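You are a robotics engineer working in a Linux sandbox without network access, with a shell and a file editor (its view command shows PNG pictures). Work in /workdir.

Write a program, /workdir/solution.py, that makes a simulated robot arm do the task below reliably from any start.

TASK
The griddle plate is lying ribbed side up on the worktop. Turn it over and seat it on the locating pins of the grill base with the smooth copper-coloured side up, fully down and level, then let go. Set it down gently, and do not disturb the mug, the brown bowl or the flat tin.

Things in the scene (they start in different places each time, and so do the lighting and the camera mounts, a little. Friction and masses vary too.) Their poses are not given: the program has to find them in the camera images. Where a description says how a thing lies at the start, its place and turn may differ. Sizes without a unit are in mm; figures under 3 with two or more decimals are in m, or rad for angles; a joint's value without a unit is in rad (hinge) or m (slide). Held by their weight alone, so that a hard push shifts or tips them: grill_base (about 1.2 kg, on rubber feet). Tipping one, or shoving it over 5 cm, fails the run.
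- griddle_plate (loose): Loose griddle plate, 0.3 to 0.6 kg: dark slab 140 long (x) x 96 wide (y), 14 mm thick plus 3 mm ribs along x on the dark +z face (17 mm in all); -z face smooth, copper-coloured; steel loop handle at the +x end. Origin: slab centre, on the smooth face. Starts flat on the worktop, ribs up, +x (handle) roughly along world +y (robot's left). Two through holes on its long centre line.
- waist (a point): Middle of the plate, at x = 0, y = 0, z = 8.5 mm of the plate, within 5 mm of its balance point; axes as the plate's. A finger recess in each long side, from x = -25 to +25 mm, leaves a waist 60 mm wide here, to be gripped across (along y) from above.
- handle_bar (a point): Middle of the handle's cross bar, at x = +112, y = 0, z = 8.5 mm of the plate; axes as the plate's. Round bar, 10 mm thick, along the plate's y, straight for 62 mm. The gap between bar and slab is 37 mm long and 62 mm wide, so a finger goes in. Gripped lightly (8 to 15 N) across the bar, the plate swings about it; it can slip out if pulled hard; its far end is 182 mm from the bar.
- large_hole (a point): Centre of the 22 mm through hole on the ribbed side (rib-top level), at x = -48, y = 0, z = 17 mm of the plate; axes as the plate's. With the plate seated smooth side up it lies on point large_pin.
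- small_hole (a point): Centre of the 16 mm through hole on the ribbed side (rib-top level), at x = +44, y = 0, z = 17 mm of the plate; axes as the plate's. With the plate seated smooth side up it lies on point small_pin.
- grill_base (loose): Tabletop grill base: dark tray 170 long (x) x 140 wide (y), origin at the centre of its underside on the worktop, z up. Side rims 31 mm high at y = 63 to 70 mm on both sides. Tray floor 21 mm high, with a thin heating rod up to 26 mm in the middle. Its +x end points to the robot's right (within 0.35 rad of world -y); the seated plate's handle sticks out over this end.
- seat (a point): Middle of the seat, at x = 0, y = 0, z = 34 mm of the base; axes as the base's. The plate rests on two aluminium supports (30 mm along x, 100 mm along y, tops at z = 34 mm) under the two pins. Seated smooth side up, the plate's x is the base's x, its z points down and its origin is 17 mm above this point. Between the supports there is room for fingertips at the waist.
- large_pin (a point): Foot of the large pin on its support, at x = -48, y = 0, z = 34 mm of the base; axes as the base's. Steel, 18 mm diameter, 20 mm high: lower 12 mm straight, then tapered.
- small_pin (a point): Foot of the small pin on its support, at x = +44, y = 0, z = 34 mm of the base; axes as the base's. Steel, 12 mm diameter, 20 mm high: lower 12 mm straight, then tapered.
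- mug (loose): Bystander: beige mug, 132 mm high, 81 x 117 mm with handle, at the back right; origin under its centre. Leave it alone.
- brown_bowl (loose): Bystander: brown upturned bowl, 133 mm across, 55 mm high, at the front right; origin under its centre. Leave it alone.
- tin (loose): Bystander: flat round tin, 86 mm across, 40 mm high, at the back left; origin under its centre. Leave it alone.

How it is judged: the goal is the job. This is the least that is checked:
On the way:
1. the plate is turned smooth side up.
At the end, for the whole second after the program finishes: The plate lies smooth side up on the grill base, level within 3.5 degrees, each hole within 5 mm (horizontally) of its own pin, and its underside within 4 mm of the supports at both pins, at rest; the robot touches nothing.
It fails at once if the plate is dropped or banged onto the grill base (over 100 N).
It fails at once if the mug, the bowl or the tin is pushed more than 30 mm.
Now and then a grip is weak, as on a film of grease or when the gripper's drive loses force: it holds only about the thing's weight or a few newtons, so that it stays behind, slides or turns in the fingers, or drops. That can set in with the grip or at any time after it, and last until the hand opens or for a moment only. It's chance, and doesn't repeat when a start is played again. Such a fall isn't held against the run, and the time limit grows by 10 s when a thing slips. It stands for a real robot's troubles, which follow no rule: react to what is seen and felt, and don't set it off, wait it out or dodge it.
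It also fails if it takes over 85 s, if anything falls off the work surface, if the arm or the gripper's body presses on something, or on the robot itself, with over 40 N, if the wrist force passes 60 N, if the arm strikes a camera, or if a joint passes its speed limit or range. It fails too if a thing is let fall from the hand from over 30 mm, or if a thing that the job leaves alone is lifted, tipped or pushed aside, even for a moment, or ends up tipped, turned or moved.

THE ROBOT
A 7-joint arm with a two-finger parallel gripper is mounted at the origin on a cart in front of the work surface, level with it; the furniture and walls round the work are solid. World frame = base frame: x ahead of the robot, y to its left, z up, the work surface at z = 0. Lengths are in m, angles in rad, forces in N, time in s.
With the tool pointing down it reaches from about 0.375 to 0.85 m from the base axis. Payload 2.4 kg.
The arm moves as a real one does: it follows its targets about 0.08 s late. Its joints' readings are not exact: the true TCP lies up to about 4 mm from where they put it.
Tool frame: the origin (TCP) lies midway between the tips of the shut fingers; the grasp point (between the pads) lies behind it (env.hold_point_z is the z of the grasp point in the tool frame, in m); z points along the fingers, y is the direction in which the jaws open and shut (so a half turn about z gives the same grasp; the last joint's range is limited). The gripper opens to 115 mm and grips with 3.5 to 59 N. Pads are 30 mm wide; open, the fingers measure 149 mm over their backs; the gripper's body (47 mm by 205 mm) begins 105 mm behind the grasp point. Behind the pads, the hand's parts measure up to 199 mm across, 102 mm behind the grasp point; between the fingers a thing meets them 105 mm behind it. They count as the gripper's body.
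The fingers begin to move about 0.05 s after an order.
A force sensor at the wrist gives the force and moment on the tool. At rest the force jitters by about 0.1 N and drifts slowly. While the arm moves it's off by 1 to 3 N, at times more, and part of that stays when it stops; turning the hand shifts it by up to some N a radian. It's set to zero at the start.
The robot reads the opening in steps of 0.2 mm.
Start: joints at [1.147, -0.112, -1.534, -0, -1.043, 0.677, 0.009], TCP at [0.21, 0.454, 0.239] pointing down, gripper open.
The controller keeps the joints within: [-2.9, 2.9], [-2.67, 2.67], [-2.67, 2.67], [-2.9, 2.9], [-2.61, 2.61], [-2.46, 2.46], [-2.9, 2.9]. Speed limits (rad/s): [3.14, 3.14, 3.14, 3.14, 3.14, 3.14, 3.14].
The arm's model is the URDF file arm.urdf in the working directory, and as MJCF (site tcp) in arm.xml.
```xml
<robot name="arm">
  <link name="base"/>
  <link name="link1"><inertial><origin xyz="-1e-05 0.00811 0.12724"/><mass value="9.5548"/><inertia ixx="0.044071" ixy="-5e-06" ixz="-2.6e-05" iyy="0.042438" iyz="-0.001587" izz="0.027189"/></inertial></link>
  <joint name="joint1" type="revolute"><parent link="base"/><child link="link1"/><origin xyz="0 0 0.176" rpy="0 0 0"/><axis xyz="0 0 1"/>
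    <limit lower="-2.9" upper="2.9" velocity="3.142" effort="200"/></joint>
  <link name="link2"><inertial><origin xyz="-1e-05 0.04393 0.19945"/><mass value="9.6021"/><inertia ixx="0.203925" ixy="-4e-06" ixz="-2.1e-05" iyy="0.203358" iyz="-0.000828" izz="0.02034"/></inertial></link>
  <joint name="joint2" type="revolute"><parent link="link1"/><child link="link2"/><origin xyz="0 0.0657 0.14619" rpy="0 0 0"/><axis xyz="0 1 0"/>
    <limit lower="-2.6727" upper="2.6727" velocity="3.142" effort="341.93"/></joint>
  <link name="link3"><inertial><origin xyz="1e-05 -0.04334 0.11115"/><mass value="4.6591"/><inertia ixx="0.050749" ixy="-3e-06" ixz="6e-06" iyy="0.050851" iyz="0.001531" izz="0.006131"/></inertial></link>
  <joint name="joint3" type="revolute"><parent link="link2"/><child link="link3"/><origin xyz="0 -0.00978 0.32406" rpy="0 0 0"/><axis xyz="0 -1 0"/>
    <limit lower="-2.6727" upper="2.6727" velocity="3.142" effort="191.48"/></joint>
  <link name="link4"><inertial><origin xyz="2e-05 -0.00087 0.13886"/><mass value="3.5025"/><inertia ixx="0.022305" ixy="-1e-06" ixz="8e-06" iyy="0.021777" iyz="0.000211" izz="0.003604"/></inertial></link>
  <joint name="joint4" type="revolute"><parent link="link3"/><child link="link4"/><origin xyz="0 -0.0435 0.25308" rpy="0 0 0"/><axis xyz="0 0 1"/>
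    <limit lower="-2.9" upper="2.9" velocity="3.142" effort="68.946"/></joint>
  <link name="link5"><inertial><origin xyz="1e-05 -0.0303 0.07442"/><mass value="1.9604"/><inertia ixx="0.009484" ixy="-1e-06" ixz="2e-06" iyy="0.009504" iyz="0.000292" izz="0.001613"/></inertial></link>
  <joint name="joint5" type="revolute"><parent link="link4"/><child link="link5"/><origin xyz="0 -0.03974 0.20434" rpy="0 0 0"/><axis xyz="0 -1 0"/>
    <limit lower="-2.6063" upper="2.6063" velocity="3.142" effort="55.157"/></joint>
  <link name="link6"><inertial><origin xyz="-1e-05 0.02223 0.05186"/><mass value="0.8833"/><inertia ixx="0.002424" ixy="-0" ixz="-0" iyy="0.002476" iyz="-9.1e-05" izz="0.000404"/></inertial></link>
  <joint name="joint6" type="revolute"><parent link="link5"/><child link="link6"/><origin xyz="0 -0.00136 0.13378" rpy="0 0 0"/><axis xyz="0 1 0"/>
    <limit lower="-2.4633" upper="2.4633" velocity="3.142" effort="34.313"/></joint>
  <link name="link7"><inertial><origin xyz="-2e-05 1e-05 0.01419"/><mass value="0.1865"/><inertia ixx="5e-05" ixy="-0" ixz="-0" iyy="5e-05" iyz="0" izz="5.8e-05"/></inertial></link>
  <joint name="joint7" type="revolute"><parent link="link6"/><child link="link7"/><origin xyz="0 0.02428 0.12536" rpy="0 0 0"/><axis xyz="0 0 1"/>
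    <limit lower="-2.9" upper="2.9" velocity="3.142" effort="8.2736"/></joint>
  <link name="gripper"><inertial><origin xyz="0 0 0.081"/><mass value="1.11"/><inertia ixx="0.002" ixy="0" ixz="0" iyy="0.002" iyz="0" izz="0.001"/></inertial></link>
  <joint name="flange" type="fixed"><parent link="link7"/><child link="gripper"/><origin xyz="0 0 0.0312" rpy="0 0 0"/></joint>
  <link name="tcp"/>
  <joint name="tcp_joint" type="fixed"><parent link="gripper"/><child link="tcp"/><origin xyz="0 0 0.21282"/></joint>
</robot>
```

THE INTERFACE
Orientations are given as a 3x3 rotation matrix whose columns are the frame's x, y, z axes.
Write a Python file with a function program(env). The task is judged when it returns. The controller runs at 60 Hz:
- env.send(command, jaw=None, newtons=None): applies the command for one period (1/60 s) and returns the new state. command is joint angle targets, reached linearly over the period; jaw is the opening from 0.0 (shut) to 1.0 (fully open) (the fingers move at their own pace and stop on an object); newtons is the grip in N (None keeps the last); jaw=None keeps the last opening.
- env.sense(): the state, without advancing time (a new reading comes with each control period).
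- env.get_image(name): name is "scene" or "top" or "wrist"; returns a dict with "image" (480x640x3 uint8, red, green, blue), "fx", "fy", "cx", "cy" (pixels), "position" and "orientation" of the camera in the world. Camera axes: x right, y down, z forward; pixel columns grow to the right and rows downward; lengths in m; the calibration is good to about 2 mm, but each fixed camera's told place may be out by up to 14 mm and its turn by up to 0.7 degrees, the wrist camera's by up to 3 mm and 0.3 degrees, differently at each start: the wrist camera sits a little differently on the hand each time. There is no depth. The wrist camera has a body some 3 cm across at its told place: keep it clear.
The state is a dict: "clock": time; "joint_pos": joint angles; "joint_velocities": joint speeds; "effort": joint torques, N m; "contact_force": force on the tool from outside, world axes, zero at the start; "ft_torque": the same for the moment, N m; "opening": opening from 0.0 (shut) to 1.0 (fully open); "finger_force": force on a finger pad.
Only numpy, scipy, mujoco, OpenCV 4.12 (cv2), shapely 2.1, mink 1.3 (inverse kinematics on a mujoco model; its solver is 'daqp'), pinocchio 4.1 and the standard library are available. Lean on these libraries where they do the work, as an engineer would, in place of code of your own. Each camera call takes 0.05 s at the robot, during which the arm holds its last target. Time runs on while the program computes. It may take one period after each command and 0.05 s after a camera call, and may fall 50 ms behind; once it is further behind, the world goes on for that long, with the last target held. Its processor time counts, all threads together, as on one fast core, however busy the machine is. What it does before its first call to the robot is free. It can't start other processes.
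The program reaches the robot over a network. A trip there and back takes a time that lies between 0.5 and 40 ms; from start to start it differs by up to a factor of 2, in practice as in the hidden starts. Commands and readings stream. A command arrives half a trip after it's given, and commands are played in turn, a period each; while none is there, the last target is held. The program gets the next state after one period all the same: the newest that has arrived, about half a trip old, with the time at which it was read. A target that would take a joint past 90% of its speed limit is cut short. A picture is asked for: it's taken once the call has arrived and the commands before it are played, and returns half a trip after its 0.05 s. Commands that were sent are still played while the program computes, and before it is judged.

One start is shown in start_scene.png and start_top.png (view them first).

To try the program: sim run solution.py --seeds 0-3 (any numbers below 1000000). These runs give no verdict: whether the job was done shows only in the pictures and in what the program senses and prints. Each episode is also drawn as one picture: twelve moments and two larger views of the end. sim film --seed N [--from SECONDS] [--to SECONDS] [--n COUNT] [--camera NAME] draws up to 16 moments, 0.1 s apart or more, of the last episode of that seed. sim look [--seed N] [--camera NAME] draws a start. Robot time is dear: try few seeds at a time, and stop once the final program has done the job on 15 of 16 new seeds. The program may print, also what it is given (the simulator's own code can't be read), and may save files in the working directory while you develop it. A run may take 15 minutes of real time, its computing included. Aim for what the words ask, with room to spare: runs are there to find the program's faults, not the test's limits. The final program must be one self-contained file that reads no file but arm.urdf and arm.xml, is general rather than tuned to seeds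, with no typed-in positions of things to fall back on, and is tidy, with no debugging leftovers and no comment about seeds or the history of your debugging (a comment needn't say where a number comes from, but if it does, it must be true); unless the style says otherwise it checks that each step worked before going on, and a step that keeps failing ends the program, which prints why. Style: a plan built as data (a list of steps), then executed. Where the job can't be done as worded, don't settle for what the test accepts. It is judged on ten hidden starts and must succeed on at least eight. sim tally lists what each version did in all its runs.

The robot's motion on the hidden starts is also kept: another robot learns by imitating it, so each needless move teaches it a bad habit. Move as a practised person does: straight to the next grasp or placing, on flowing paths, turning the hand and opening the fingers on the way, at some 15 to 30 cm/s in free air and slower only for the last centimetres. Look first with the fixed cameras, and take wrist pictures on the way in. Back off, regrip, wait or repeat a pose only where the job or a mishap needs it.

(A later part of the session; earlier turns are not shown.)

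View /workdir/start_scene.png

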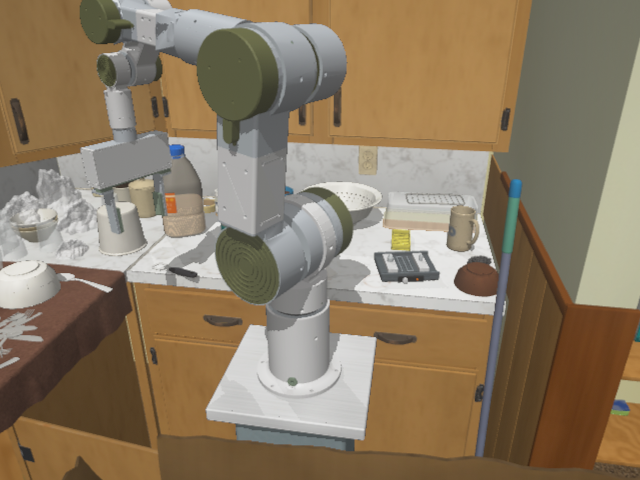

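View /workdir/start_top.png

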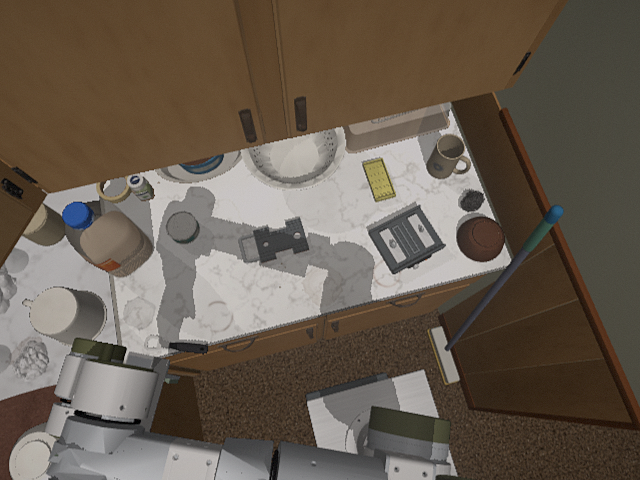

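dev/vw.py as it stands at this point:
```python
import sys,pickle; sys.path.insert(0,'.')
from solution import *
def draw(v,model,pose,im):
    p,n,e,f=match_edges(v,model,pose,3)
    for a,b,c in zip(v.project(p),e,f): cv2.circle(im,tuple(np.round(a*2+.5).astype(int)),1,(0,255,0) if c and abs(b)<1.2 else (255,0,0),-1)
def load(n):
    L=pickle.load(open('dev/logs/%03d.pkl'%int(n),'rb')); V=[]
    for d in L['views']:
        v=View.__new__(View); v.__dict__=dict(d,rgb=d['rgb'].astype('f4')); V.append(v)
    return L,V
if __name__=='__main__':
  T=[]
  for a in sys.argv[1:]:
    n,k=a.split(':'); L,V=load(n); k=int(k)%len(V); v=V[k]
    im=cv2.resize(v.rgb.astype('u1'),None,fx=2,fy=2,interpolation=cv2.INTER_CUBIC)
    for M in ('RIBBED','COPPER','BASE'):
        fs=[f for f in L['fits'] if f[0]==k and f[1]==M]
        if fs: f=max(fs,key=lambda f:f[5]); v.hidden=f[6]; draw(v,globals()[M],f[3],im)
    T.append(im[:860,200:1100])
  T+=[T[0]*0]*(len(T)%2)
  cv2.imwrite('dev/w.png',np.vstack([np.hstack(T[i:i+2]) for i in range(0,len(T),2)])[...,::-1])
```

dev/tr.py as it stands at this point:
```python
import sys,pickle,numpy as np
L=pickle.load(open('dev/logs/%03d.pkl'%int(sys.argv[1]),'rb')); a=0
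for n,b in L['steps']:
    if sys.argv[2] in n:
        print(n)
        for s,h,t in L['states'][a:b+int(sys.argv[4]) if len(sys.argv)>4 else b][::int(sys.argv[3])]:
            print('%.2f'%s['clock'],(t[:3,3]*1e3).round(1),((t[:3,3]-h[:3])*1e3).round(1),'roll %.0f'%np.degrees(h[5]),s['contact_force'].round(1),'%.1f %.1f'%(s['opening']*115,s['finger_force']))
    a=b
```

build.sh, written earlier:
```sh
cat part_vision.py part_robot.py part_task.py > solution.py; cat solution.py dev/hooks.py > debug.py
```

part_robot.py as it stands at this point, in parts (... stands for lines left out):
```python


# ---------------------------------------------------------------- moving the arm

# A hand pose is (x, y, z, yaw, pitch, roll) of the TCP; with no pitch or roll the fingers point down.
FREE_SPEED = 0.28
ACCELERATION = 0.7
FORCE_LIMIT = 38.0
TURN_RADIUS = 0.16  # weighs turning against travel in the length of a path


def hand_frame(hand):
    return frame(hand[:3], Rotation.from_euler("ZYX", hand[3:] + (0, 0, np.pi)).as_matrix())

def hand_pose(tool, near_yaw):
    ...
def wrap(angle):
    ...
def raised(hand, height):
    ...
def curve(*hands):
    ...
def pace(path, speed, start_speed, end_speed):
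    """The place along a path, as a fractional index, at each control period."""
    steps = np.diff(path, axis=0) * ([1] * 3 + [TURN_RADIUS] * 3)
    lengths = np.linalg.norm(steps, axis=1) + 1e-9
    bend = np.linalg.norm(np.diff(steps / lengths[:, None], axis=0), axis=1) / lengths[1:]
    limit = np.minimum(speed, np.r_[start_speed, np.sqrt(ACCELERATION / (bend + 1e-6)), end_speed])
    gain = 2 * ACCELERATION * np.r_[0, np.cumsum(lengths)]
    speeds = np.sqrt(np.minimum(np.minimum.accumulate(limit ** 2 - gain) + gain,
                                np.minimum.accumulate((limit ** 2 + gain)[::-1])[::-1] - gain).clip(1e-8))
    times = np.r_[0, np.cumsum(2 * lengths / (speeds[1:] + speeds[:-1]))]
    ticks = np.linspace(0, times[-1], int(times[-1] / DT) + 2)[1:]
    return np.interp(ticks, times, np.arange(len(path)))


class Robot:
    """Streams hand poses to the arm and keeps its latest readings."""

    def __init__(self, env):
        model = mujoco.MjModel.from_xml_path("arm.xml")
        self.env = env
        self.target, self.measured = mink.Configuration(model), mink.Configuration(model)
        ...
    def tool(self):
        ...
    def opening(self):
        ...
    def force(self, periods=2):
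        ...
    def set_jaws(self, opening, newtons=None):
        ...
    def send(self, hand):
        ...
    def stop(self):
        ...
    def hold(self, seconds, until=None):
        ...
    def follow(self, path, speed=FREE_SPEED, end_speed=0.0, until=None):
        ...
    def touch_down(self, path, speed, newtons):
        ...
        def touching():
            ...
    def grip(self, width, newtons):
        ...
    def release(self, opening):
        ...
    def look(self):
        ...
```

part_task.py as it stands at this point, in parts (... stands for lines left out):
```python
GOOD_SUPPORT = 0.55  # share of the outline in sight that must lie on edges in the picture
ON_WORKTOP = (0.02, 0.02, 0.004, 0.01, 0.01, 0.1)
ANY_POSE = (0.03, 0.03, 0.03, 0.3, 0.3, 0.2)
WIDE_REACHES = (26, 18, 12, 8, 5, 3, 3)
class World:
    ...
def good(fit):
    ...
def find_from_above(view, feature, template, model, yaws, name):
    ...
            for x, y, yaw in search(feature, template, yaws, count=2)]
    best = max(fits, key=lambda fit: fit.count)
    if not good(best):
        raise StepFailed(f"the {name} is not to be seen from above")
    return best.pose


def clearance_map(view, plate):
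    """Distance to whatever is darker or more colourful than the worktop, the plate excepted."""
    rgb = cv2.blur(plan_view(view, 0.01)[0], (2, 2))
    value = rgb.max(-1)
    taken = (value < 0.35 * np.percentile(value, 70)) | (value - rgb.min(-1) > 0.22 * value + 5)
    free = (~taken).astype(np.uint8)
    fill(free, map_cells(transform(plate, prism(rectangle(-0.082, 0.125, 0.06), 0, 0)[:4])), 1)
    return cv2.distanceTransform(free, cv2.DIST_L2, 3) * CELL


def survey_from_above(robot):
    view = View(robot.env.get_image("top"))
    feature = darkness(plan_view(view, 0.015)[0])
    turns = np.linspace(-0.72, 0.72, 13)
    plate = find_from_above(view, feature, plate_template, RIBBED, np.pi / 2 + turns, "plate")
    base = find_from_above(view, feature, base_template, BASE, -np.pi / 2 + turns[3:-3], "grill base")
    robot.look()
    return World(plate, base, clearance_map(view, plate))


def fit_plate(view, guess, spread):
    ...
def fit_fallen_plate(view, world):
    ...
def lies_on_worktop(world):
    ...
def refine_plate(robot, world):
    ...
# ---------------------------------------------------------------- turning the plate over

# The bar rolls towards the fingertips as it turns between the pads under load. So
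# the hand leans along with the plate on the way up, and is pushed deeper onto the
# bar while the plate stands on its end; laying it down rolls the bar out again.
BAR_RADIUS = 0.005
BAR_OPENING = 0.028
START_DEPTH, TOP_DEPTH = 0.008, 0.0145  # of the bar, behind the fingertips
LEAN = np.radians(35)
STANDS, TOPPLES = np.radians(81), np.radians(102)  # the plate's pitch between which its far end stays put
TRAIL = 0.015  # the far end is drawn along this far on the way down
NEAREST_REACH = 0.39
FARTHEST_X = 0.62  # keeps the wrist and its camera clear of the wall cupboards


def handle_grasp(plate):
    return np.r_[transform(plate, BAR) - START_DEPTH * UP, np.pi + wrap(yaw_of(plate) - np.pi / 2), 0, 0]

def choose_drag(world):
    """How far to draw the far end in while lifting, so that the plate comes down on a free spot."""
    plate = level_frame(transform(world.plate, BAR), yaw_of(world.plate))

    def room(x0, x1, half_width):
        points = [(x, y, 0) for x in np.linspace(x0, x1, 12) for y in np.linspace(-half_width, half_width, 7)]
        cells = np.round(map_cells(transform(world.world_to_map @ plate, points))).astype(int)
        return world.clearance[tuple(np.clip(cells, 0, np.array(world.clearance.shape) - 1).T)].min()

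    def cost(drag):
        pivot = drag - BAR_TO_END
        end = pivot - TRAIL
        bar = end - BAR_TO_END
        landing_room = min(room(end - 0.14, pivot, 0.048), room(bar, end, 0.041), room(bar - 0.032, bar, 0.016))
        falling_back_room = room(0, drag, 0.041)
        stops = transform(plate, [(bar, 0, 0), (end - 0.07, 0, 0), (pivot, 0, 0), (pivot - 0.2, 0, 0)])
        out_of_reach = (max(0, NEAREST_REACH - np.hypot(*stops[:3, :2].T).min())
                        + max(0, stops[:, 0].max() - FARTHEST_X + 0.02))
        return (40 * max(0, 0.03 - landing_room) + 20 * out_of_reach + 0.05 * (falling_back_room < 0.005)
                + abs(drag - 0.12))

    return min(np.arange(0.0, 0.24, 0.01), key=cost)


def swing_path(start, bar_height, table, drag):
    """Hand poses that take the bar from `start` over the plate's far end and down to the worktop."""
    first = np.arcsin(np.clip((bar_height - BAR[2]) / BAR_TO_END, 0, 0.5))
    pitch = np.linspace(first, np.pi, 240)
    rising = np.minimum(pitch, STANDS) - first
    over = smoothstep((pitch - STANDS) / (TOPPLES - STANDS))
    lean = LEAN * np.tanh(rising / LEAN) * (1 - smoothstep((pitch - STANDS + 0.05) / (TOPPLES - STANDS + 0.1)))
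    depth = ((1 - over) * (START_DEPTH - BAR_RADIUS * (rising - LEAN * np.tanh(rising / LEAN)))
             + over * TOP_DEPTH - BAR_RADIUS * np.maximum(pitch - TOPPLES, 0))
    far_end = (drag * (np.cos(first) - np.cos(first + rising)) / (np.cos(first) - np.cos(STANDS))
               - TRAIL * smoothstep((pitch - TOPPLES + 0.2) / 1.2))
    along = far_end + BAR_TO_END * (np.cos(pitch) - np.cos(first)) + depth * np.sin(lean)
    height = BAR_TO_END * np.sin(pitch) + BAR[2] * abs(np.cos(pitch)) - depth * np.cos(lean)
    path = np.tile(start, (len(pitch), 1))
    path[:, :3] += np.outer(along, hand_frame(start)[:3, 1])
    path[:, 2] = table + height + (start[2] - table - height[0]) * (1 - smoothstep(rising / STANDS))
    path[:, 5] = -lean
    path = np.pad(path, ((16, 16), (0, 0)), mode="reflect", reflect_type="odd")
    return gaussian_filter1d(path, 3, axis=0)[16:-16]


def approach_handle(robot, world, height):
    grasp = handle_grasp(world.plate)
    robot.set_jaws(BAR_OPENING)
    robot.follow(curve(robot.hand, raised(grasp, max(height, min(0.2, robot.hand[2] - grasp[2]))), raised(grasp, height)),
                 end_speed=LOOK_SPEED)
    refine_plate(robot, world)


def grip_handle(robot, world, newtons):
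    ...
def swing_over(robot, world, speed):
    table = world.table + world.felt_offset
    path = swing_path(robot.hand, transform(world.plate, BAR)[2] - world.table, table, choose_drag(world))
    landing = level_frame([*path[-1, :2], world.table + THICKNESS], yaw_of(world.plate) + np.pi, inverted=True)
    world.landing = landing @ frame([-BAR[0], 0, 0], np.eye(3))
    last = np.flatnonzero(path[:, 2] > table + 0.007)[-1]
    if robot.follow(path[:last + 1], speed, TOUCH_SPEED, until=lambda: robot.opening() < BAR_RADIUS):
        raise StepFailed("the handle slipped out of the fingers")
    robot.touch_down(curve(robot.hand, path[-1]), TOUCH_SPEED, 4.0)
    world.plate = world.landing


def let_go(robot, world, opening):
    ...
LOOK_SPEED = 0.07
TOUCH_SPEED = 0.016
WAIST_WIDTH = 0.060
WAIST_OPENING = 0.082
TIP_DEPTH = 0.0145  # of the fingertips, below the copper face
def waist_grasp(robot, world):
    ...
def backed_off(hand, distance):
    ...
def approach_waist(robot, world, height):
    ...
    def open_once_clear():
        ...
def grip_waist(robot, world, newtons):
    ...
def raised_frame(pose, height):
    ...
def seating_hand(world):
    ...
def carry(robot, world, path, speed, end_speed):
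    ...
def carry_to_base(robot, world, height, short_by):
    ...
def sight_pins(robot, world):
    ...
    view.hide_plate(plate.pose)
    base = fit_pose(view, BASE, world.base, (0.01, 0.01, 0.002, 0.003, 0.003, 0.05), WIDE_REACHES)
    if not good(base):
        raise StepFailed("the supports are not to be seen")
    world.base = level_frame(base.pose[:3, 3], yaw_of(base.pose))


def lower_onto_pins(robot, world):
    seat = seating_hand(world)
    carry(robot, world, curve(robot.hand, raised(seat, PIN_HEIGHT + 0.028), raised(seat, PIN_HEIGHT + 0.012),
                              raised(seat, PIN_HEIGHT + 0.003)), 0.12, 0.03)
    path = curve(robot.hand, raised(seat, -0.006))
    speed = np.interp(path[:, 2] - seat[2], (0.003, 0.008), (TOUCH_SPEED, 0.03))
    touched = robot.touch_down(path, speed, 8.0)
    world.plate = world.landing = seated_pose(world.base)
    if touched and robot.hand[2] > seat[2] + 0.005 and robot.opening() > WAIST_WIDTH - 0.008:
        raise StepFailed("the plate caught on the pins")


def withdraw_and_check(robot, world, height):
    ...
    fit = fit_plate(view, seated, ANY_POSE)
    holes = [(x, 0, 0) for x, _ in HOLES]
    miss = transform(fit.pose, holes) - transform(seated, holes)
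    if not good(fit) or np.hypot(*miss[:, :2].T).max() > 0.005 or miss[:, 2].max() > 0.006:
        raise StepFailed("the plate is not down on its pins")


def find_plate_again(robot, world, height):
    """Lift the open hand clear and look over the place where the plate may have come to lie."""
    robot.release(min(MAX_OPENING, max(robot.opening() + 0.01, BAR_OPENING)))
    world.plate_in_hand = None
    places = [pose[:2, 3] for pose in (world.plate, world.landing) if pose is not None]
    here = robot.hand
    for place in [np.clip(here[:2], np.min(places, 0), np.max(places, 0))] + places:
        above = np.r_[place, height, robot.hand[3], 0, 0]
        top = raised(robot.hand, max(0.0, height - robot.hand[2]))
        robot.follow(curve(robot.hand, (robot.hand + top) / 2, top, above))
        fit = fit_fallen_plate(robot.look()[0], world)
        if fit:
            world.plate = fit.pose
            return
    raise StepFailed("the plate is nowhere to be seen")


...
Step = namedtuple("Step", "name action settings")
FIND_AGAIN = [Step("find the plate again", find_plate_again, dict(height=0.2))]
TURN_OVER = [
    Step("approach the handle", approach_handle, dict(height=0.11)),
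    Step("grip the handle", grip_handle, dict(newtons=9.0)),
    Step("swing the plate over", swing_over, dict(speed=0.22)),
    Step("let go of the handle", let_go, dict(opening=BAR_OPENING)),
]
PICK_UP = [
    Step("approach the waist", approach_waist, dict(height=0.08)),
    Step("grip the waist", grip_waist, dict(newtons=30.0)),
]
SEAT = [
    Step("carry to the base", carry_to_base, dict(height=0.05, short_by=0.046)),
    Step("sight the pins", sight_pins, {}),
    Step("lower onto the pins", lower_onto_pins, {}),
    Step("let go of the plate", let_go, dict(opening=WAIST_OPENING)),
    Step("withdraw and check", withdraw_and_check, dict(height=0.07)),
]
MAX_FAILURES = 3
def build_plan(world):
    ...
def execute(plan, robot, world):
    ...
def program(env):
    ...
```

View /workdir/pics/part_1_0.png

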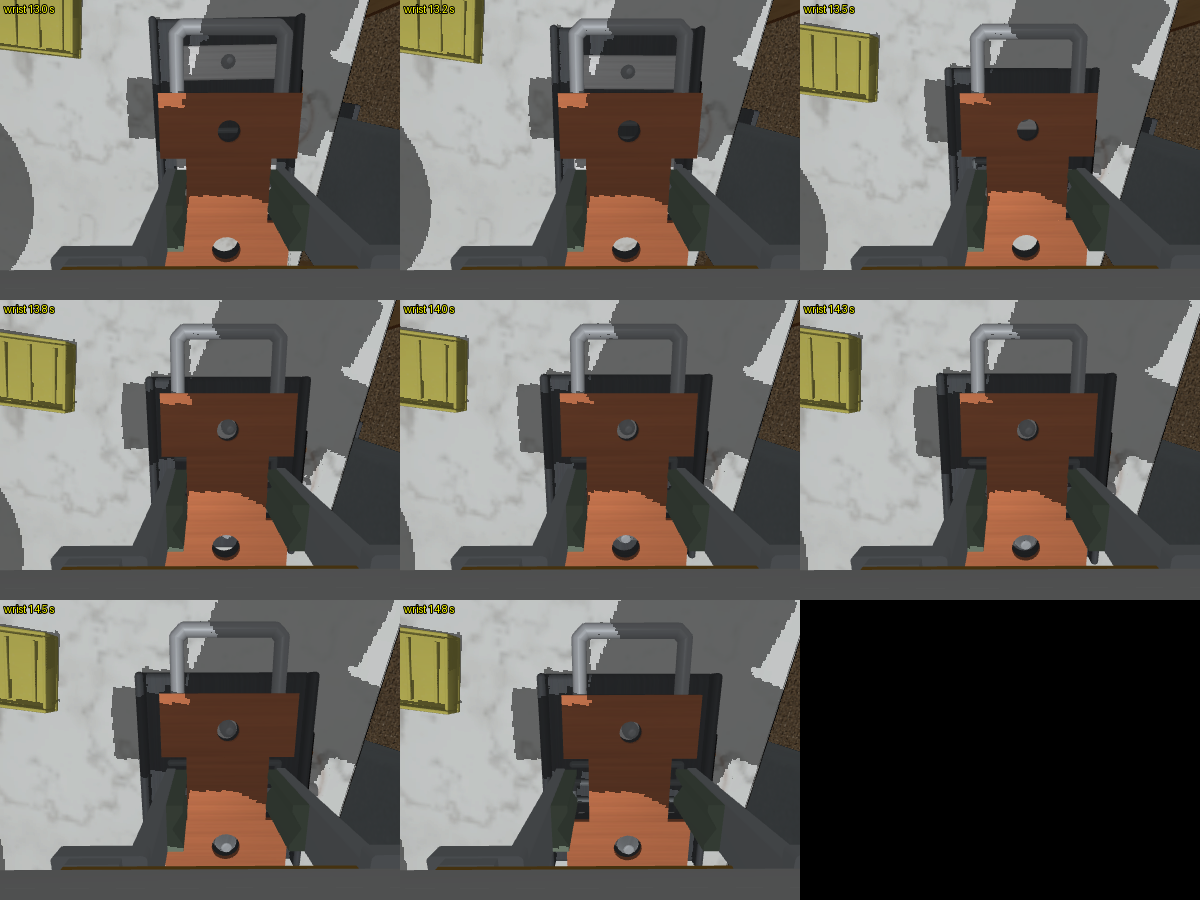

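```bash
cd /workdir; python - <<'E'
s=open('part_robot.py').read()
a=s.index('    times = np.r_[0'); b=s.index('class Robot')
s=s[:a]+'''    times = np.r_[0, np.cumsum(2 * lengths / (speeds[1:] + speeds[:-1]))]
    ticks = np.arange(-0.4, times[-1] + 0.4, DT)
    distance = (np.interp(ticks, times, distances)
                + speeds[0] * np.minimum(ticks, 0) + speeds[-1] * np.maximum(ticks - times[-1], 0))
    distance = gaussian_filter1d(distance, SMOOTHING / DT, mode="nearest")
    distance = distance[(distance > 1e-4) & (distance < distances[-1] - 1e-4)]
    return np.interp(np.r_[distance, distances[-1]], distances, np.arange(len(path)))


'''+s[b:]
s=s.replace("    gain = 2 * ACCELERATION * np.r_[0, np.cumsum(lengths)]\n","    distances = np.r_[0, np.cumsum(lengths)]\n    gain = 2 * ACCELERATION * distances\n")
s=s.replace("ACCELERATION = 0.7\n","ACCELERATION = 0.6\nSMOOTHING = 0.06  # s; rounds off the changes of acceleration, which make the arm ring\n").replace(".clip(1e-8)",".clip(1e-10)")
open('part_robot.py','w').write(s)

s=open('part_task.py').read()
a=s.index('START_DEPTH, TOP'); b=s.index('NEAREST_REACH =')
s=s[:a]+'''START_DEPTH, TOP_DEPTH = 0.008, 0.015  # of the bar, behind the fingertips
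LEAN = np.radians(35)
LIFT_END, LAY_START = np.radians(81), np.radians(98)  # the plate's pitch at the ends of the crossing
CROSSING = 0.075  # level run that takes the bar over the far end, wherever that has come to stand
TRAIL = 0.010  # the far end is drawn along on the way down, so that it cannot prop the bar up
'''+s[b:]
a=s.index('def swing_path'); b=s.index('def approach_handle')
s=s[:a]+'''def bar_arc(pitch):
    """The bar's place, along and up, from the far end of a plate that rests on that end."""
    return BAR_TO_END * np.cos(pitch), BAR_TO_END * np.sin(pitch) + BAR[2] * abs(np.cos(pitch))


def bar_course(first_pitch, drag):
    """The swing as rows of: the bar's travel along the plate, its height, its depth in the pads, the hand's lean."""
    share = np.linspace(0, 1, 100)
    turned = share * (LIFT_END - first_pitch)
    along, height = bar_arc(first_pitch + turned)
    lean = LEAN * np.tanh(turned / LEAN)
    drawn_in = drag * (along[0] - along) / (along[0] - along[-1])
    lift = np.c_[along - along[0] + drawn_in, height, START_DEPTH - BAR_RADIUS * (turned - lean), lean]

    cross = np.c_[lift[-1, 0] - CROSSING * share, np.full_like(share, height[-1]),
                  lift[-1, 2] + (TOP_DEPTH - lift[-1, 2]) * smoothstep(share / 0.6),
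                  lean[-1] * (1 - smoothstep(share / 0.9))]

    turned = share * (np.pi - LAY_START)
    along, height = bar_arc(LAY_START + turned)
    lay = np.c_[cross[-1, 0] + along - along[0] - TRAIL * np.sin(share * np.pi / 2), height,
                TOP_DEPTH - BAR_RADIUS * turned, np.zeros_like(share)]
    return np.vstack([lift, cross[2::3], lay[1:]])


def swing_path(start, bar_height, table, drag):
    """Hand poses that take the bar from `start` over the plate's far end and down to the worktop."""
    first_pitch = np.arcsin(np.clip((bar_height - BAR[2]) / BAR_TO_END, 0, 0.5))
    along, height, depth, lean = bar_course(first_pitch, drag).T
    path = np.tile(start, (len(along), 1))
    path[:, :3] += np.outer(along + depth * np.sin(lean), hand_frame(start)[:3, 1])
    path[:, 2] = table + height - depth * np.cos(lean)
    path[:, 2] += (start[2] - path[0, 2]) * (1 - smoothstep(np.arange(len(path)) / 60))
    path[:, 5] = -lean
    path = np.pad(path, ((12, 12), (0, 0)), mode="reflect", reflect_type="odd")
    return gaussian_filter1d(path, 2.5, axis=0)[12:-12]


'''+s[b:]
s=s.replace('''        end = pivot - TRAIL
        bar = end - BAR_TO_END
''','''        bar = bar_course(0, drag)[-1, 0]
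        end = bar + BAR_TO_END
''').replace("room(end - 0.14, pivot, 0.048)","room(end - 0.14, pivot + 0.01, 0.048)").replace("np.arange(0.0, 0.24, 0.01)","np.arange(0.0, 0.26, 0.01)").replace("abs(drag - 0.12)","abs(drag - 0.13)")
s=s.replace("robot.touch_down(curve(robot.hand, path[-1]), TOUCH_SPEED, 4.0)","robot.touch_down(curve(robot.hand, raised(path[-1], -0.003)), TOUCH_SPEED, 3.5)")
s=s.replace("def clearance_map(view, plate)","def clearance_map(view, plate, base)").replace("clearance_map(view, plate))","clearance_map(view, plate, base))")
s=s.replace('''    fill(free, map_cells(transform(plate, prism(rectangle(-0.082, 0.125, 0.06), 0, 0)[:4])), 1)
''','''    for pose, outline, value in ((plate, rectangle(-0.082, 0.125, 0.06), 1), (base, rectangle(-0.087, 0.087, 0.08), 0)):
        fill(free, map_cells(transform(pose, np.c_[outline, np.zeros(4)])), value)
''')
a=s.index('def lower_onto_pins'); b=s.index('def find_plate_again')
s=s[:a]+'''def seen_seated(robot, world):
    seated = seated_pose(world.base)
    fit = fit_plate(robot.look()[0], seated, ANY_POSE)
    holes = [(x, 0, 0) for x, _ in HOLES]
    miss = transform(fit.pose, holes) - transform(seated, holes)
    return good(fit) and np.hypot(*miss[:, :2].T).max() < 0.005 and miss[:, 2].max() < 0.005


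def lower_onto_pins(robot, world):
    seat = seating_hand(world)
    carry(robot, world, curve(robot.hand, raised(seat, PIN_HEIGHT + 0.026), raised(seat, PIN_HEIGHT + 0.014),
                              raised(seat, PIN_HEIGHT + 0.006)), 0.1, 0.03)
    path = curve(robot.hand, raised(seat, -0.007))
    touched = robot.touch_down(path, np.interp(path[:, 2] - seat[2], (0.003, 0.008), (TOUCH_SPEED, 0.03)), 8.0)
    world.plate = world.landing = seated_pose(world.base)
    # An early touch is either the plate caught on a pin or the plate having slid down in the fingers.
    if not (touched and robot.hand[2] < seat[2] + 0.003) and not seen_seated(robot, world):
        raise StepFailed("the plate did not go down on the pins")


def withdraw_and_check(robot, world, height):
    robot.follow(curve(robot.hand, raised(robot.hand, height)), 0.2)
    if not seen_seated(robot, world):
        raise StepFailed("the plate is not down on its pins")


'''+s[b:]
open('part_task.py','w').write(s)
E
sh build.sh; sim run debug.py --seeds 2-5
```

```text
seed 2: ran (18.18 s, 0.1 s of it while the program computed)
  peaks (forces smoothed over 0.04 s; joint_speed as a share of its limit): {'wrist_N': 12.92, 'joint_speed': 0.57}
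  printed:
      2.6 approach the handle  Fmax  3.7 open 28.0  [R d[-16.5  -1.9   1.9] yaw0.009 tilt0.002 0.88 149]
      4.3 grip the handle      Fmax 10.9 open  9.6 table 1.9 felt -0.1
       drag 0.19
      8.4 swing the plate over Fmax 13.6 open  9.6 tipz 3.4 barz 11.3 [C d[-1.2 -0.4  0.1] yaw0.006 tilt0.027 0.85 100]
      8.6 let go of the handle Fmax  5.0 open 21.2 
     10.6 approach the waist   Fmax  3.7 open 81.9  [C d[ 0.8  2.2 -0.2] yaw-0.001 tilt0.005 0.98 193]
     12.0 grip the waist       Fmax  3.4 open 59.6 
     13.7 carry to the base    Fmax  8.1 open 59.6 
     13.8 sight the pins       Fmax  5.1 open 59.6  [C d[-0.1 -0.4  1.1] yaw0.002 tilt0.004 1.00 90] [B d[1.2 5.  0.3] yaw0.005 tilt0.000 0.96 114]
     15.7 lower onto the pins  Fmax  7.3 open 59.6 err [ 0.1 -0.4  0.6] F [-1.3  0.4 10.3]
     16.0 let go of the plate  Fmax 12.9 open 75.1 
     16.9 withdraw and check   Fmax  2.9 open 81.9  [C d[0.  0.2 0.3] yaw0.001 tilt0.008 0.99 191]
    The plate is seated, copper side up.
    log 4
seed 3: ran (19.11 s, 0.3 s of it while the program computed)
  peaks (forces smoothed over 0.04 s; joint_speed as a share of its limit): {'wrist_N': 17.8, 'joint_speed': 0.44}
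  printed:
      3.2 approach the handle  Fmax  4.0 open 28.0  [R d[-2.3 13.9  2.8] yaw0.010 tilt0.001 0.87 153]
      5.0 grip the handle      Fmax 13.6 open  9.6 table 2.8 felt -1.4
       drag 0.13
      9.2 swing the plate over Fmax 19.7 open  9.6 tipz 0.0 barz 17.5 [C d[ 0.9 -0.1  3.7] yaw0.008 tilt0.051 0.85 93]
      9.4 let go of the handle Fmax 12.3 open 20.1 
     11.3 approach the waist   Fmax 17.4 open 81.9  [C d[ 0.6 -0.6 -0.2] yaw0.007 tilt0.003 1.00 198]
     12.8 grip the waist       Fmax  3.6 open 59.6 
     14.7 carry to the base    Fmax  6.3 open 59.6 
     14.8 sight the pins       Fmax  4.0 open 59.6  [C d[0.2 0.3 3.6] yaw0.000 tilt0.011 0.99 89] [B d[ 0.9 -2.5  0.1] yaw-0.003 tilt0.001 0.71 137]
     16.6 lower onto the pins  Fmax  8.0 open 59.6 err [-0.1  0.3  2.8] F [-1.3 -0.1 11.7]
     16.8 let go of the plate  Fmax 12.3 open 74.0 
     17.7 withdraw and check   Fmax  4.1 open 81.9  [C d[-0.5  0.   1.6] yaw0.001 tilt0.005 0.99 194]
    The plate is seated, copper side up.
    log 2
seed 4: ran (20.85 s, 0.12 s of it while the program computed)
  peaks (forces smoothed over 0.04 s; joint_speed as a share of its limit): {'wrist_N': 14.86, 'joint_speed': 0.57}
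  printed:
      2.3 approach the handle  Fmax  4.3 open 28.0  [R d[11.8 -1.4  0.1] yaw0.024 tilt0.002 0.91 174]
      4.0 grip the handle      Fmax 12.1 open  9.8 table 0.1 felt 1.5
       drag 0.2
      8.0 swing the plate over Fmax 16.0 open  9.6 tipz 4.5 barz 11.2 [C d[-1.4  1.2 -0.1] yaw0.014 tilt0.029 0.88 105]
      8.3 let go of the handle Fmax  8.6 open 20.1 
     10.2 approach the waist   Fmax  4.6 open 81.9  [C d[-1.2  0.5 -0.5] yaw0.010 tilt0.003 1.00 198]
     11.6 grip the waist       Fmax  5.9 open 59.6 
     13.5 carry to the base    Fmax  8.2 open 59.6 
     13.6 sight the pins       Fmax  6.5 open 59.6  [C d[ 0.4  0.1 -1. ] yaw0.001 tilt0.001 0.98 88] [B d[-1.2 -4.2 -4.7] yaw0.001 tilt0.001 0.92 118]
     15.4 lower onto the pins  Fmax 14.0 open 59.6 err [-0.  -0.5  5.1] F [-0.1 -0.9 19.4] [C d[-0.2 -0.8  6.1] yaw0.000 tilt0.010 0.96 86]
    15.4 s: 'lower onto the pins' failed: the plate did not go down on the pins.
     16.3 carry to the base    Fmax 14.0 open 59.6 
     16.4 sight the pins       Fmax  7.4 open 59.6  [C d[0.  0.  0.3] yaw-0.001 tilt0.004 0.99 89] [B d[-1.2  1.1  4.8] yaw-0.001 tilt0.000 0.98 85]
     18.4 lower onto the pins  Fmax  7.8 open 59.6 err [ 0.1 -0.4  0.6] F [-2.5 -1.3 12.3]
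     18.6 let go of the plate  Fmax 11.2 open 74.0 
     19.5 withdraw and check   Fmax  4.6 open 81.9  [C d[-0.3 -0.4  0.8] yaw0.002 tilt0.005 0.98 193]
    The plate is seated, copper side up.
    log 5
seed 5: ran (19.05 s, 0.24 s of it while the program computed)
  peaks (forces smoothed over 0.04 s; joint_speed as a share of its limit): {'wrist_N': 15.06, 'joint_speed': 0.44}
  printed:
      3.2 approach the handle  Fmax  4.7 open 28.0  [R d[6.7 0.6 1.2] yaw0.020 tilt0.001 0.88 165]
      4.8 grip the handle      Fmax 15.7 open  9.8 table 1.2 felt 0.3
       drag 0.13
      9.1 swing the plate over Fmax 16.4 open  9.6 tipz 0.0 barz 10.0 [C d[-1.  -0.3  0.4] yaw0.004 tilt0.024 0.85 97]
      9.3 let go of the handle Fmax 12.3 open 20.1 
     11.2 approach the waist   Fmax 14.9 open 81.9  [C d[-1.8  2.4 -0.8] yaw0.003 tilt0.002 1.00 195]
     12.7 grip the waist       Fmax  2.8 open 59.6 
     14.5 carry to the base    Fmax  8.3 open 59.6 
     14.6 sight the pins       Fmax  4.5 open 59.6  [C d[0.4 0.4 1.2] yaw-0.001 tilt0.006 0.99 89] [B d[ 0.5  4.6 -0.2] yaw-0.004 tilt0.001 0.71 140]
     16.6 lower onto the pins  Fmax  6.5 open 59.6 err [0.2 0.2 1.3] F [-1.3 -0.3 10.6]
     16.8 let go of the plate  Fmax 12.8 open 74.0 
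     17.7 withdraw and check   Fmax  2.8 open 81.9  [C d[-0.2 -0.1  1.4] yaw0.002 tilt0.005 0.96 189]
    The plate is seated, copper side up.
    log 3
seed 2 drawn, picture: /workdir/pics/film_20_2.png
seed 3 drawn, picture: /workdir/pics/film_20_3.png
seed 4 drawn, picture: /workdir/pics/film_20_4.png
seed 5 drawn, picture: /workdir/pics/film_20_5.png
4 run
```

```bash
cd /workdir; python dev/vw.py 5:3 5:5 2:-2 3:-2; python dev/tr.py 2 swing 5 | sed -n '18,60p'; python dev/tr.py 5 swing 2 10| tail -22
```

View /workdir/dev/w.png

```text
6.31 [470.9 -23.7 168.9] [ 1.3  6.2 -9.7] roll -34 [-1.2 -0.  -3.2] 9.6 9.0
6.39 [470.4 -27.7 175.4] [ 1.7  8.1 -2.8] roll -33 [ 0.2 -0.  -3.1] 9.6 9.0
6.47 [469.9 -32.1 177. ] [ 2.4 10.3  0.6] roll -30 [ 0.5 -0.6  0.5] 9.6 9.0
6.56 [468.1 -37.3 177.4] [ 1.8 12.2  3.5] roll -25 [ 2.5  0.8 14.4] 9.6 9.0
6.64 [466.8 -43.4 176.8] [ 1.8 13.7  5.7] roll -20 [ 2.3  2.3 18.3] 9.6 9.0
6.72 [464.6 -51.6 174. ] [ 1.  13.9  5.1] roll -14 [ 1.6  0.7 15.8] 9.6 9.0
6.81 [463.1 -60.  171.8] [ 1.1 14.3  4. ] roll -9 [-0.1 -0.2 15.5] 9.6 9.0
6.89 [461.7 -68.9 170.2] [ 1.1 14.2  2.7] roll -4 [-1.6 -1.  12.8] 9.6 9.0
6.97 [460.2 -76.7 169.4] [ 1.1 15.2  1.9] roll -1 [-0.9  1.  13.2] 9.6 9.0
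7.06 [458.8 -84.8 168.7] [ 1.4 17.3  1.3] roll -0 [-0.6  0.1 12.3] 9.6 9.0
7.14 [457.  -93.6 168.1] [ 1.9 21.6  1.3] roll -0 [1.  0.8 2.9] 9.6 9.0
7.22 [ 454.9 -103.8  167.1] [ 2.6 27.4  2.8] roll 0 [ 1.1  1.8 -2. ] 9.6 9.0
7.31 [ 452.3 -119.6  165.2] [ 2.8 28.8  5.3] roll 0 [ 0.1 -1.5 -2.9] 9.6 9.0
7.39 [ 448.1 -136.5  161.7] [ 1.5 29.   7.9] roll 0 [-0.5 -0.2 -3.6] 9.6 9.0
7.47 [ 445.6 -154.   157.1] [ 1.8 27.8 11.1] roll 0 [ 1.   0.5 -1.6] 9.6 9.0
7.56 [ 444.2 -171.3  151.7] [ 3.1 26.  15.1] roll 0 [ 0.9 -1.3 -2.1] 9.6 9.0
7.64 [ 442.3 -187.7  143.6] [ 3.7 24.1 18.1] roll 0 [-0.6 -0.9 -0.8] 9.6 9.0
7.72 [ 439.7 -203.1  133.3] [ 3.3 21.9 20.2] roll 0 [-0.7 -2.8 -0.4] 9.6 9.0
7.81 [ 437.5 -216.8  121.3] [ 3.2 19.9 22.1] roll 0 [-1.3 -3.8 -0. ] 9.6 9.0
7.89 [ 435.6 -229.7  107.8] [ 3.  17.2 23.8] roll 0 [-1.4 -2.2  1.9] 9.6 9.0
7.97 [ 434.1 -241.7   92.3] [ 2.9 13.6 24.5] roll 0 [-1.8 -1.2 -0.7] 9.6 9.0
8.06 [ 432.  -251.6   75.3] [ 1.9 10.1 24.2] roll 0 [-0.6 -2.9 -0.7] 9.6 9.0
8.14 [ 430.6 -259.4   57.9] [ 1.1  6.4 22.3] roll 0 [-1.8 -3.6 -0.3] 9.6 9.0
8.22 [ 429.3 -264.3   41. ] [ 0.2  3.6 17.6] roll 0 [-1.8 -2.9 -1.2] 9.6 9.0
8.31 [ 428.4 -266.6   26.7] [-0.6  2.2 11.5] roll 0 [-1.  -2.8 -1.2] 9.6 9.0
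8.39 [ 428.1 -267.8   16.9] [-0.7  1.2  6.1] roll 0 [-1.4 -4.1 -0.9] 9.6 9.0
8.47 [ 428.4 -268.3   11.6] [-0.5  0.9  2.6] roll 0 [-0.6 -2.7 -1.4] 9.6 9.0
8.56 [ 428.8 -268.5    9.4] [-0.1  0.7  1.8] roll 0 [-0.3 -2.2 -2. ] 9.6 9.0
8.64 [ 429.3 -268.7    8.7] [0.4 0.5 2.4] roll 0 [-0.9 -1.2 -1.4] 9.6 9.0
8.72 [ 429.5 -268.8    7.5] [0.6 0.4 2.6] roll 0 [-0.5 -1.3 -1.6] 9.6 9.0
8.81 [ 429.4 -269.     6. ] [0.5 0.3 2.4] roll 0 [-0.9 -1.9 -1.2] 9.6 9.0
8.89 [ 429.3 -269.1    4.5] [0.4 0.2 2.2] roll 0 [-0.6 -1.9 -1.6] 9.6 9.0
8.97 [ 429.2 -269.3    3. ] [0.4 0.1 2.1] roll 0 [ 0.3 -1.8 -1.4] 9.6 9.0
9.06 [ 429.2 -269.4    1.6] [0.3 0.  1.8] roll 0 [-0.4 -1.2 -1.7] 9.6 9.0
7.42 [428.9 122.1  32.5] [ 1.5  5.5 16.6] roll 0 [ 0.5  4.1 -3.6] 9.6 9.0
7.45 [428.5 121.1  27.2] [ 1.3  4.8 13.5] roll 0 [ 0.2  4.1 -3.6] 9.6 9.0
7.48 [428.2 120.3  22.7] [ 0.9  4.1 10.7] roll 0 [ 0.1  3.8 -2.6] 9.6 9.0
7.52 [427.9 119.5  18.9] [0.6 3.3 8.3] roll 0 [-0.2  3.5 -3. ] 9.6 9.0
7.55 [427.7 118.8  16. ] [0.5 2.7 6.1] roll 0 [ 0.9  3.8 -2.2] 9.6 9.0
7.58 [427.6 118.3  13.8] [0.4 2.2 4.4] roll 0 [ 0.1  3.7 -3.2] 9.6 9.0
7.62 [427.5 117.9  12.1] [0.3 1.8 3.3] roll 0 [ 0.5  4.  -2.4] 9.6 9.0
7.65 [427.6 117.7  11.1] [0.4 1.6 2.7] roll 0 [ 0.5  4.8 -2.6] 9.6 9.0
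7.68 [427.6 117.5  10.4] [0.4 1.4 2.6] roll 0 [ 0.7  3.9 -2.6] 9.6 9.0
7.72 [427.8 117.3  10. ] [0.6 1.2 2.7] roll 0 [ 0.4  3.8 -2.1] 9.6 9.0
7.75 [428.  117.1   9.6] [0.8 1.1 2.8] roll 0 [ 0.6  3.9 -2.3] 9.6 9.0
7.78 [428.  117.    9.1] [0.9 1.  2.9] roll 0 [ 0.7  3.7 -2.1] 9.6 9.0
7.82 [428.1 116.9   8.6] [0.9 0.9 2.9] roll 0 [ 1.   3.8 -2.4] 9.6 9.0
7.85 [428.1 116.9   8. ] [0.9 0.9 2.8] roll 0 [ 0.9  4.2 -2.1] 9.6 9.0
7.88 [428.  116.8   7.3] [0.9 0.8 2.7] roll 0 [ 1.9  4.5 -2.1] 9.6 9.0
7.92 [428.  116.7   6.7] [0.9 0.8 2.6] roll 0 [ 0.9  5.  -2.1] 9.6 9.0
7.95 [428.  116.7   6.2] [0.8 0.7 2.6] roll 0 [0.1 5.2 4.5] 9.6 9.0
8.07 [428.  116.5   5.3] [-0.  -0.1 -0.9] roll 0 [-0.9  4.1  6.4] 9.6 9.0
8.11 [427.9 116.5   5. ] [-0.  -0.2 -1.1] roll 0 [-0.8  4.1  6.4] 9.6 9.0
8.14 [428.  116.5   5.1] [-0.  -0.2 -1.1] roll 0 [-0.8  3.8  3.8] 9.8 2.6
8.18 [428.4 116.    4.9] [ 0.4 -0.7 -1.3] roll 0 [ 1.7  1.5 -0.4] 11.8 0.0
8.21 [427.6 115.2   4.5] [-0.3 -1.4 -1.6] roll 0 [ 0.8  1.4 -0.6] 14.6 0.0
```

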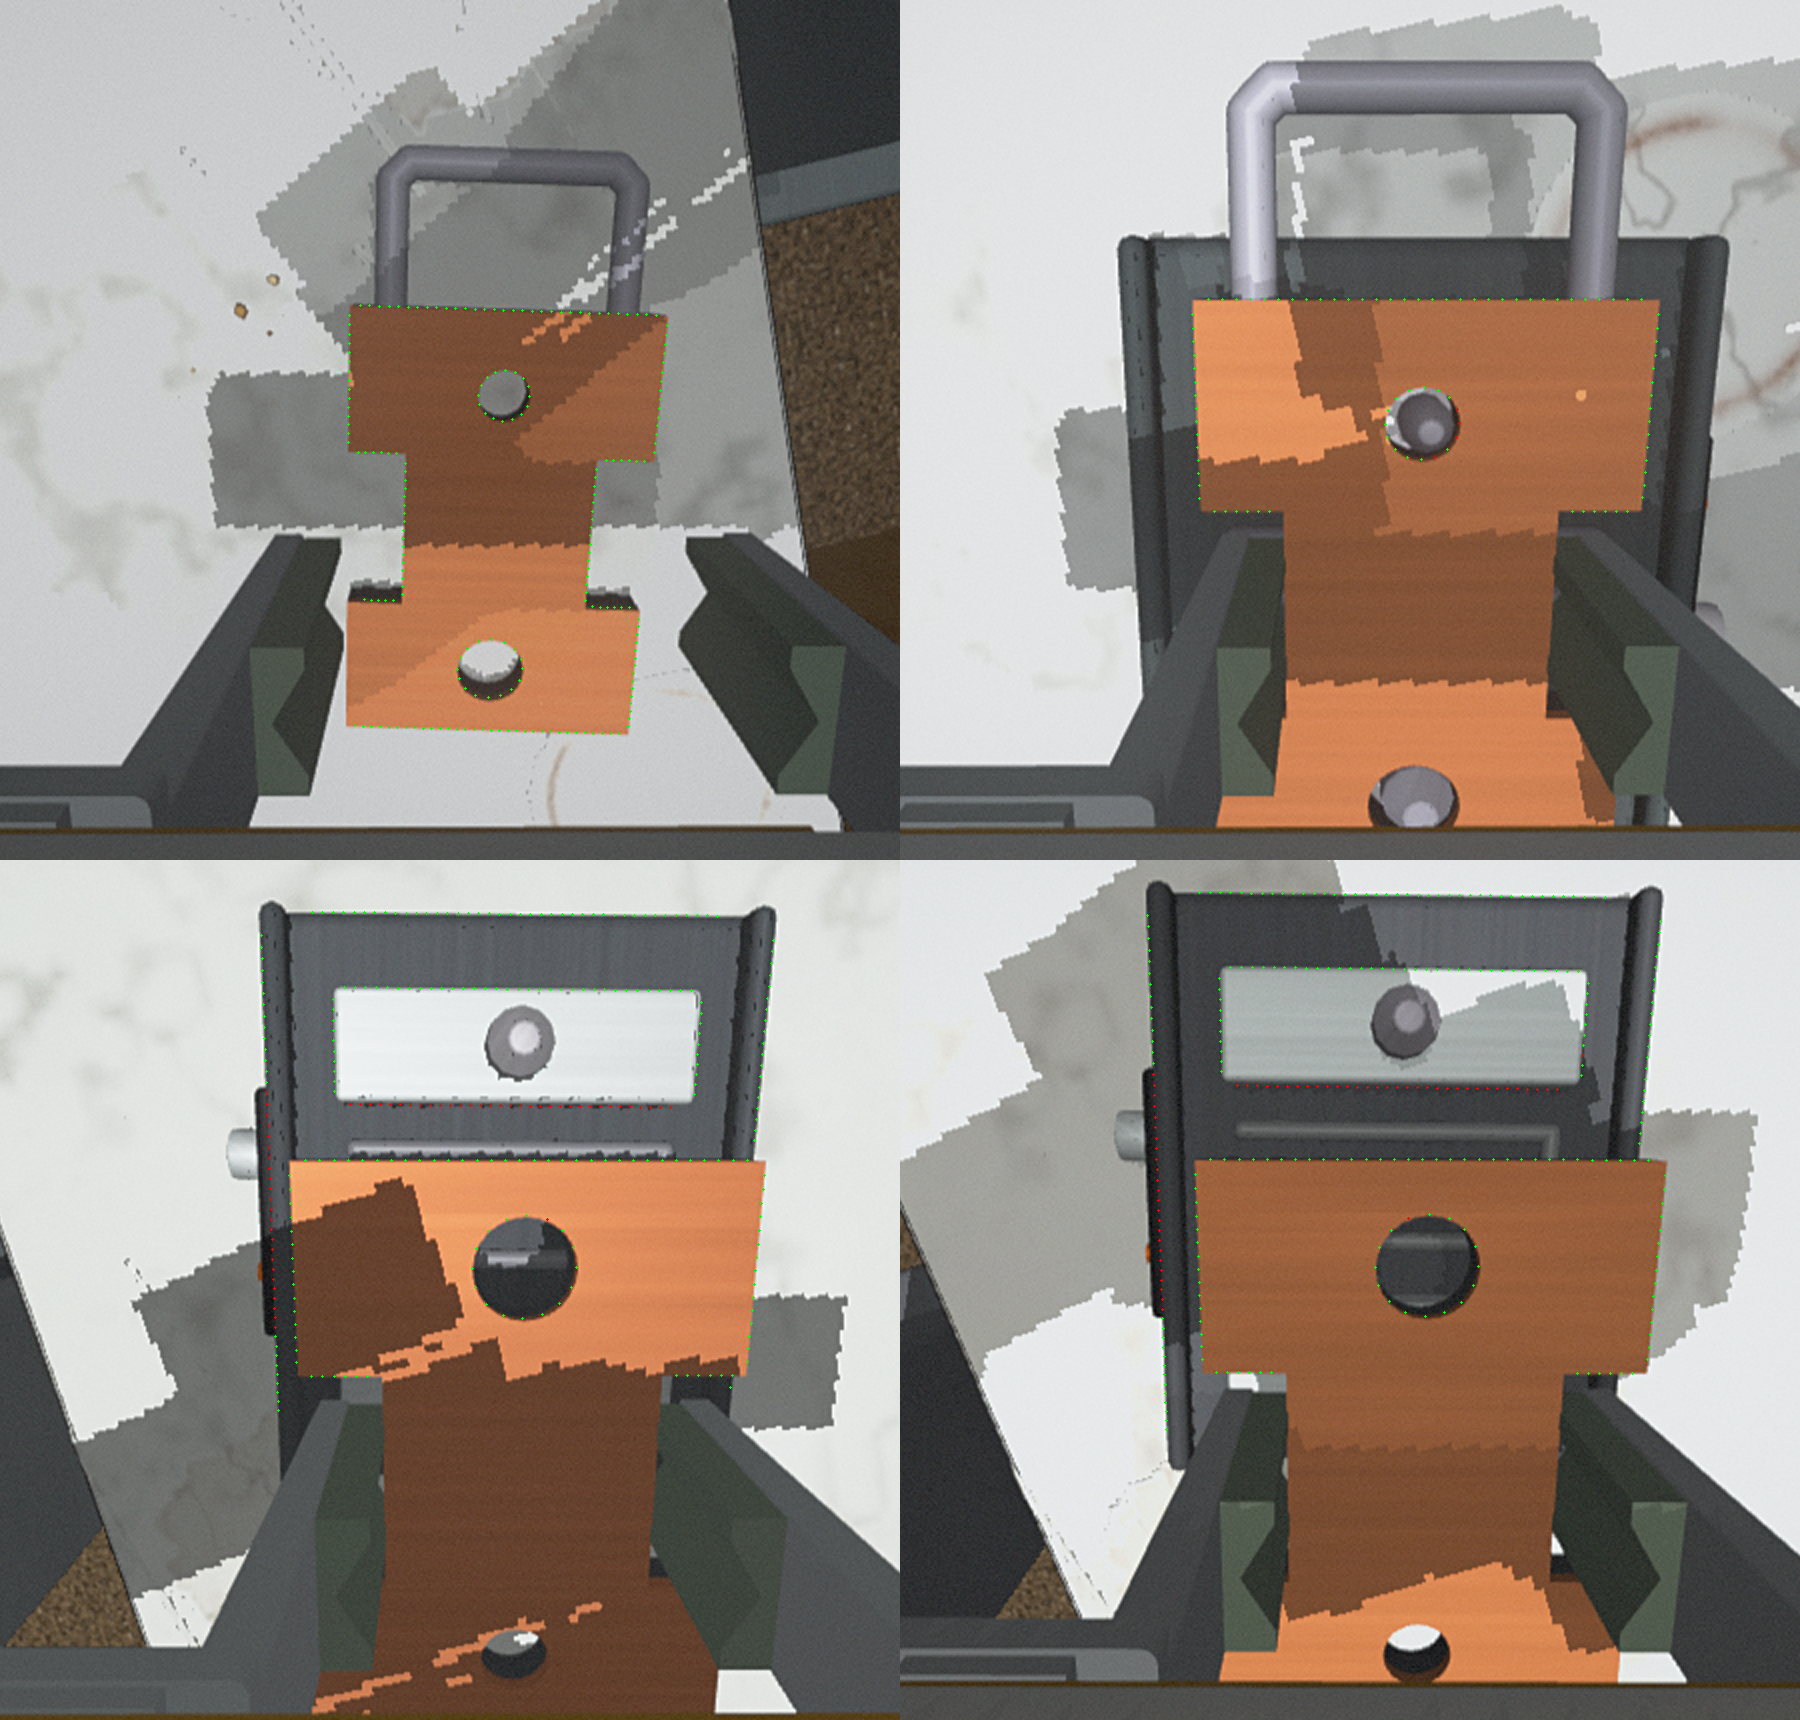

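```bash
cd /workdir; cat > dev/cal.py <<'E'
import sys; sys.path.insert(0,'dev')
from vw import *
from scipy.optimize import minimize
data=[]
for n in range(6):
    L,V=load(n); t=[f for f in L['fits'] if f[1]=='RIBBED' and f[0]==1][0][3][2,3]
    for f in L['fits']:
        if f[1]=='BASE' and f[0]>0: v=V[f[0]]; v.hidden=f[6]; P=f[3].copy(); P[2,3]=t; data.append((v,P))
import mujoco
o=pickle.load(open('dev/e1.pkl','rb'))[0]; m=mujoco.MjModel.from_xml_path('arm.xml');D=mujoco.MjData(m)
for sh,st in o[3:]:
    v=View(sh);D.qpos[:]=st['joint_pos'];mujoco.mj_kinematics(m,D);v.hide_hand(frame(D.site_xpos[0],D.site_xmat[0].reshape(3,3)),st['opening']*.115)
    data.append((v,level_frame([.48,-.1416,.003],-1.396)))
def model(p):
    a,b,zl,ex,ez,ry,rz=np.array(p)/1e3
    return Model(join(*(polygon_edges(rectangle(x-a,x+a,b),zl,.0335,-1) for x,_ in HOLES),line_edges((ex,-.06),(ex,.06),.005,ez,1),line_edges((-ex,.06),(-ex,-.06),.005,ez,1),
      line_edges((.08,ry),(-.08,ry),.005,rz,1),line_edges((-.08,-ry),(-.045,-ry),.005,rz,1),line_edges((.045,-ry),(.08,-ry),.005,rz,1)),brightness,12.)
def cost(p,pr=False,sz=1e-4):
    M=model(p);c=0
    for v,P in data:
        f=fit_pose(v,M,P,(.01,.01,sz,.002,.002,.05),(6,4,3)); _,_,e,ok=match_edges(v,M,f.pose,3); c+=np.minimum(e**2,2).mean()
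        if pr: print(((f.pose[:3,3]-P[:3,3])*1e3).round(1),round(f.support,2),f.count)
    return c/len(data)
p0=np.array([15,50,21,85,19,70,28.]); print(cost(p0,1))
r=minimize(cost,p0,method='Nelder-Mead',options=dict(maxfev=350,initial_simplex=np.vstack([p0,p0+np.diag([-.5,-.5,5,-.5,2,-.5,1])]))); print(r.x.round(1),r.fun); cost(r.x,1,.002)
E
python dev/cal.py
```

```text
[ 0.1 -0.1  0. ] 1.0 93
[0. 0. 0.] 0.96 153
[0.1 0.  0. ] 0.82 134
[ 0. -0. -0.] 0.8 136
[ 0.  -0.1  0. ] 0.99 110
[-0.7  1.4 -0. ] 0.79 98
[ 0.  -0.1  0. ] 1.0 82
[-1.   0.2 -0. ] 0.95 237
[-0.6 -0.1  0. ] 0.99 208
0.2991332253431763
[14.6 49.7 21.2 84.6 17.5 70.1 28.1] 0.0992016736529944
[-0.  -0.1  0.2] 1.0 95
[-0.2  0.4  0.6] 0.96 154
[0.1 0.5 0.4] 1.0 163
[ 0.3  0.7 -0.4] 1.0 169
[-0.1 -0.1 -0.1] 1.0 112
[-0.8  0.3 -1.4] 1.0 123
[-0.2 -0.4 -0.2] 1.0 82
[-1.1  0.3  0.2] 0.99 248
[-0.8  0.2  0.1] 1.0 210
```

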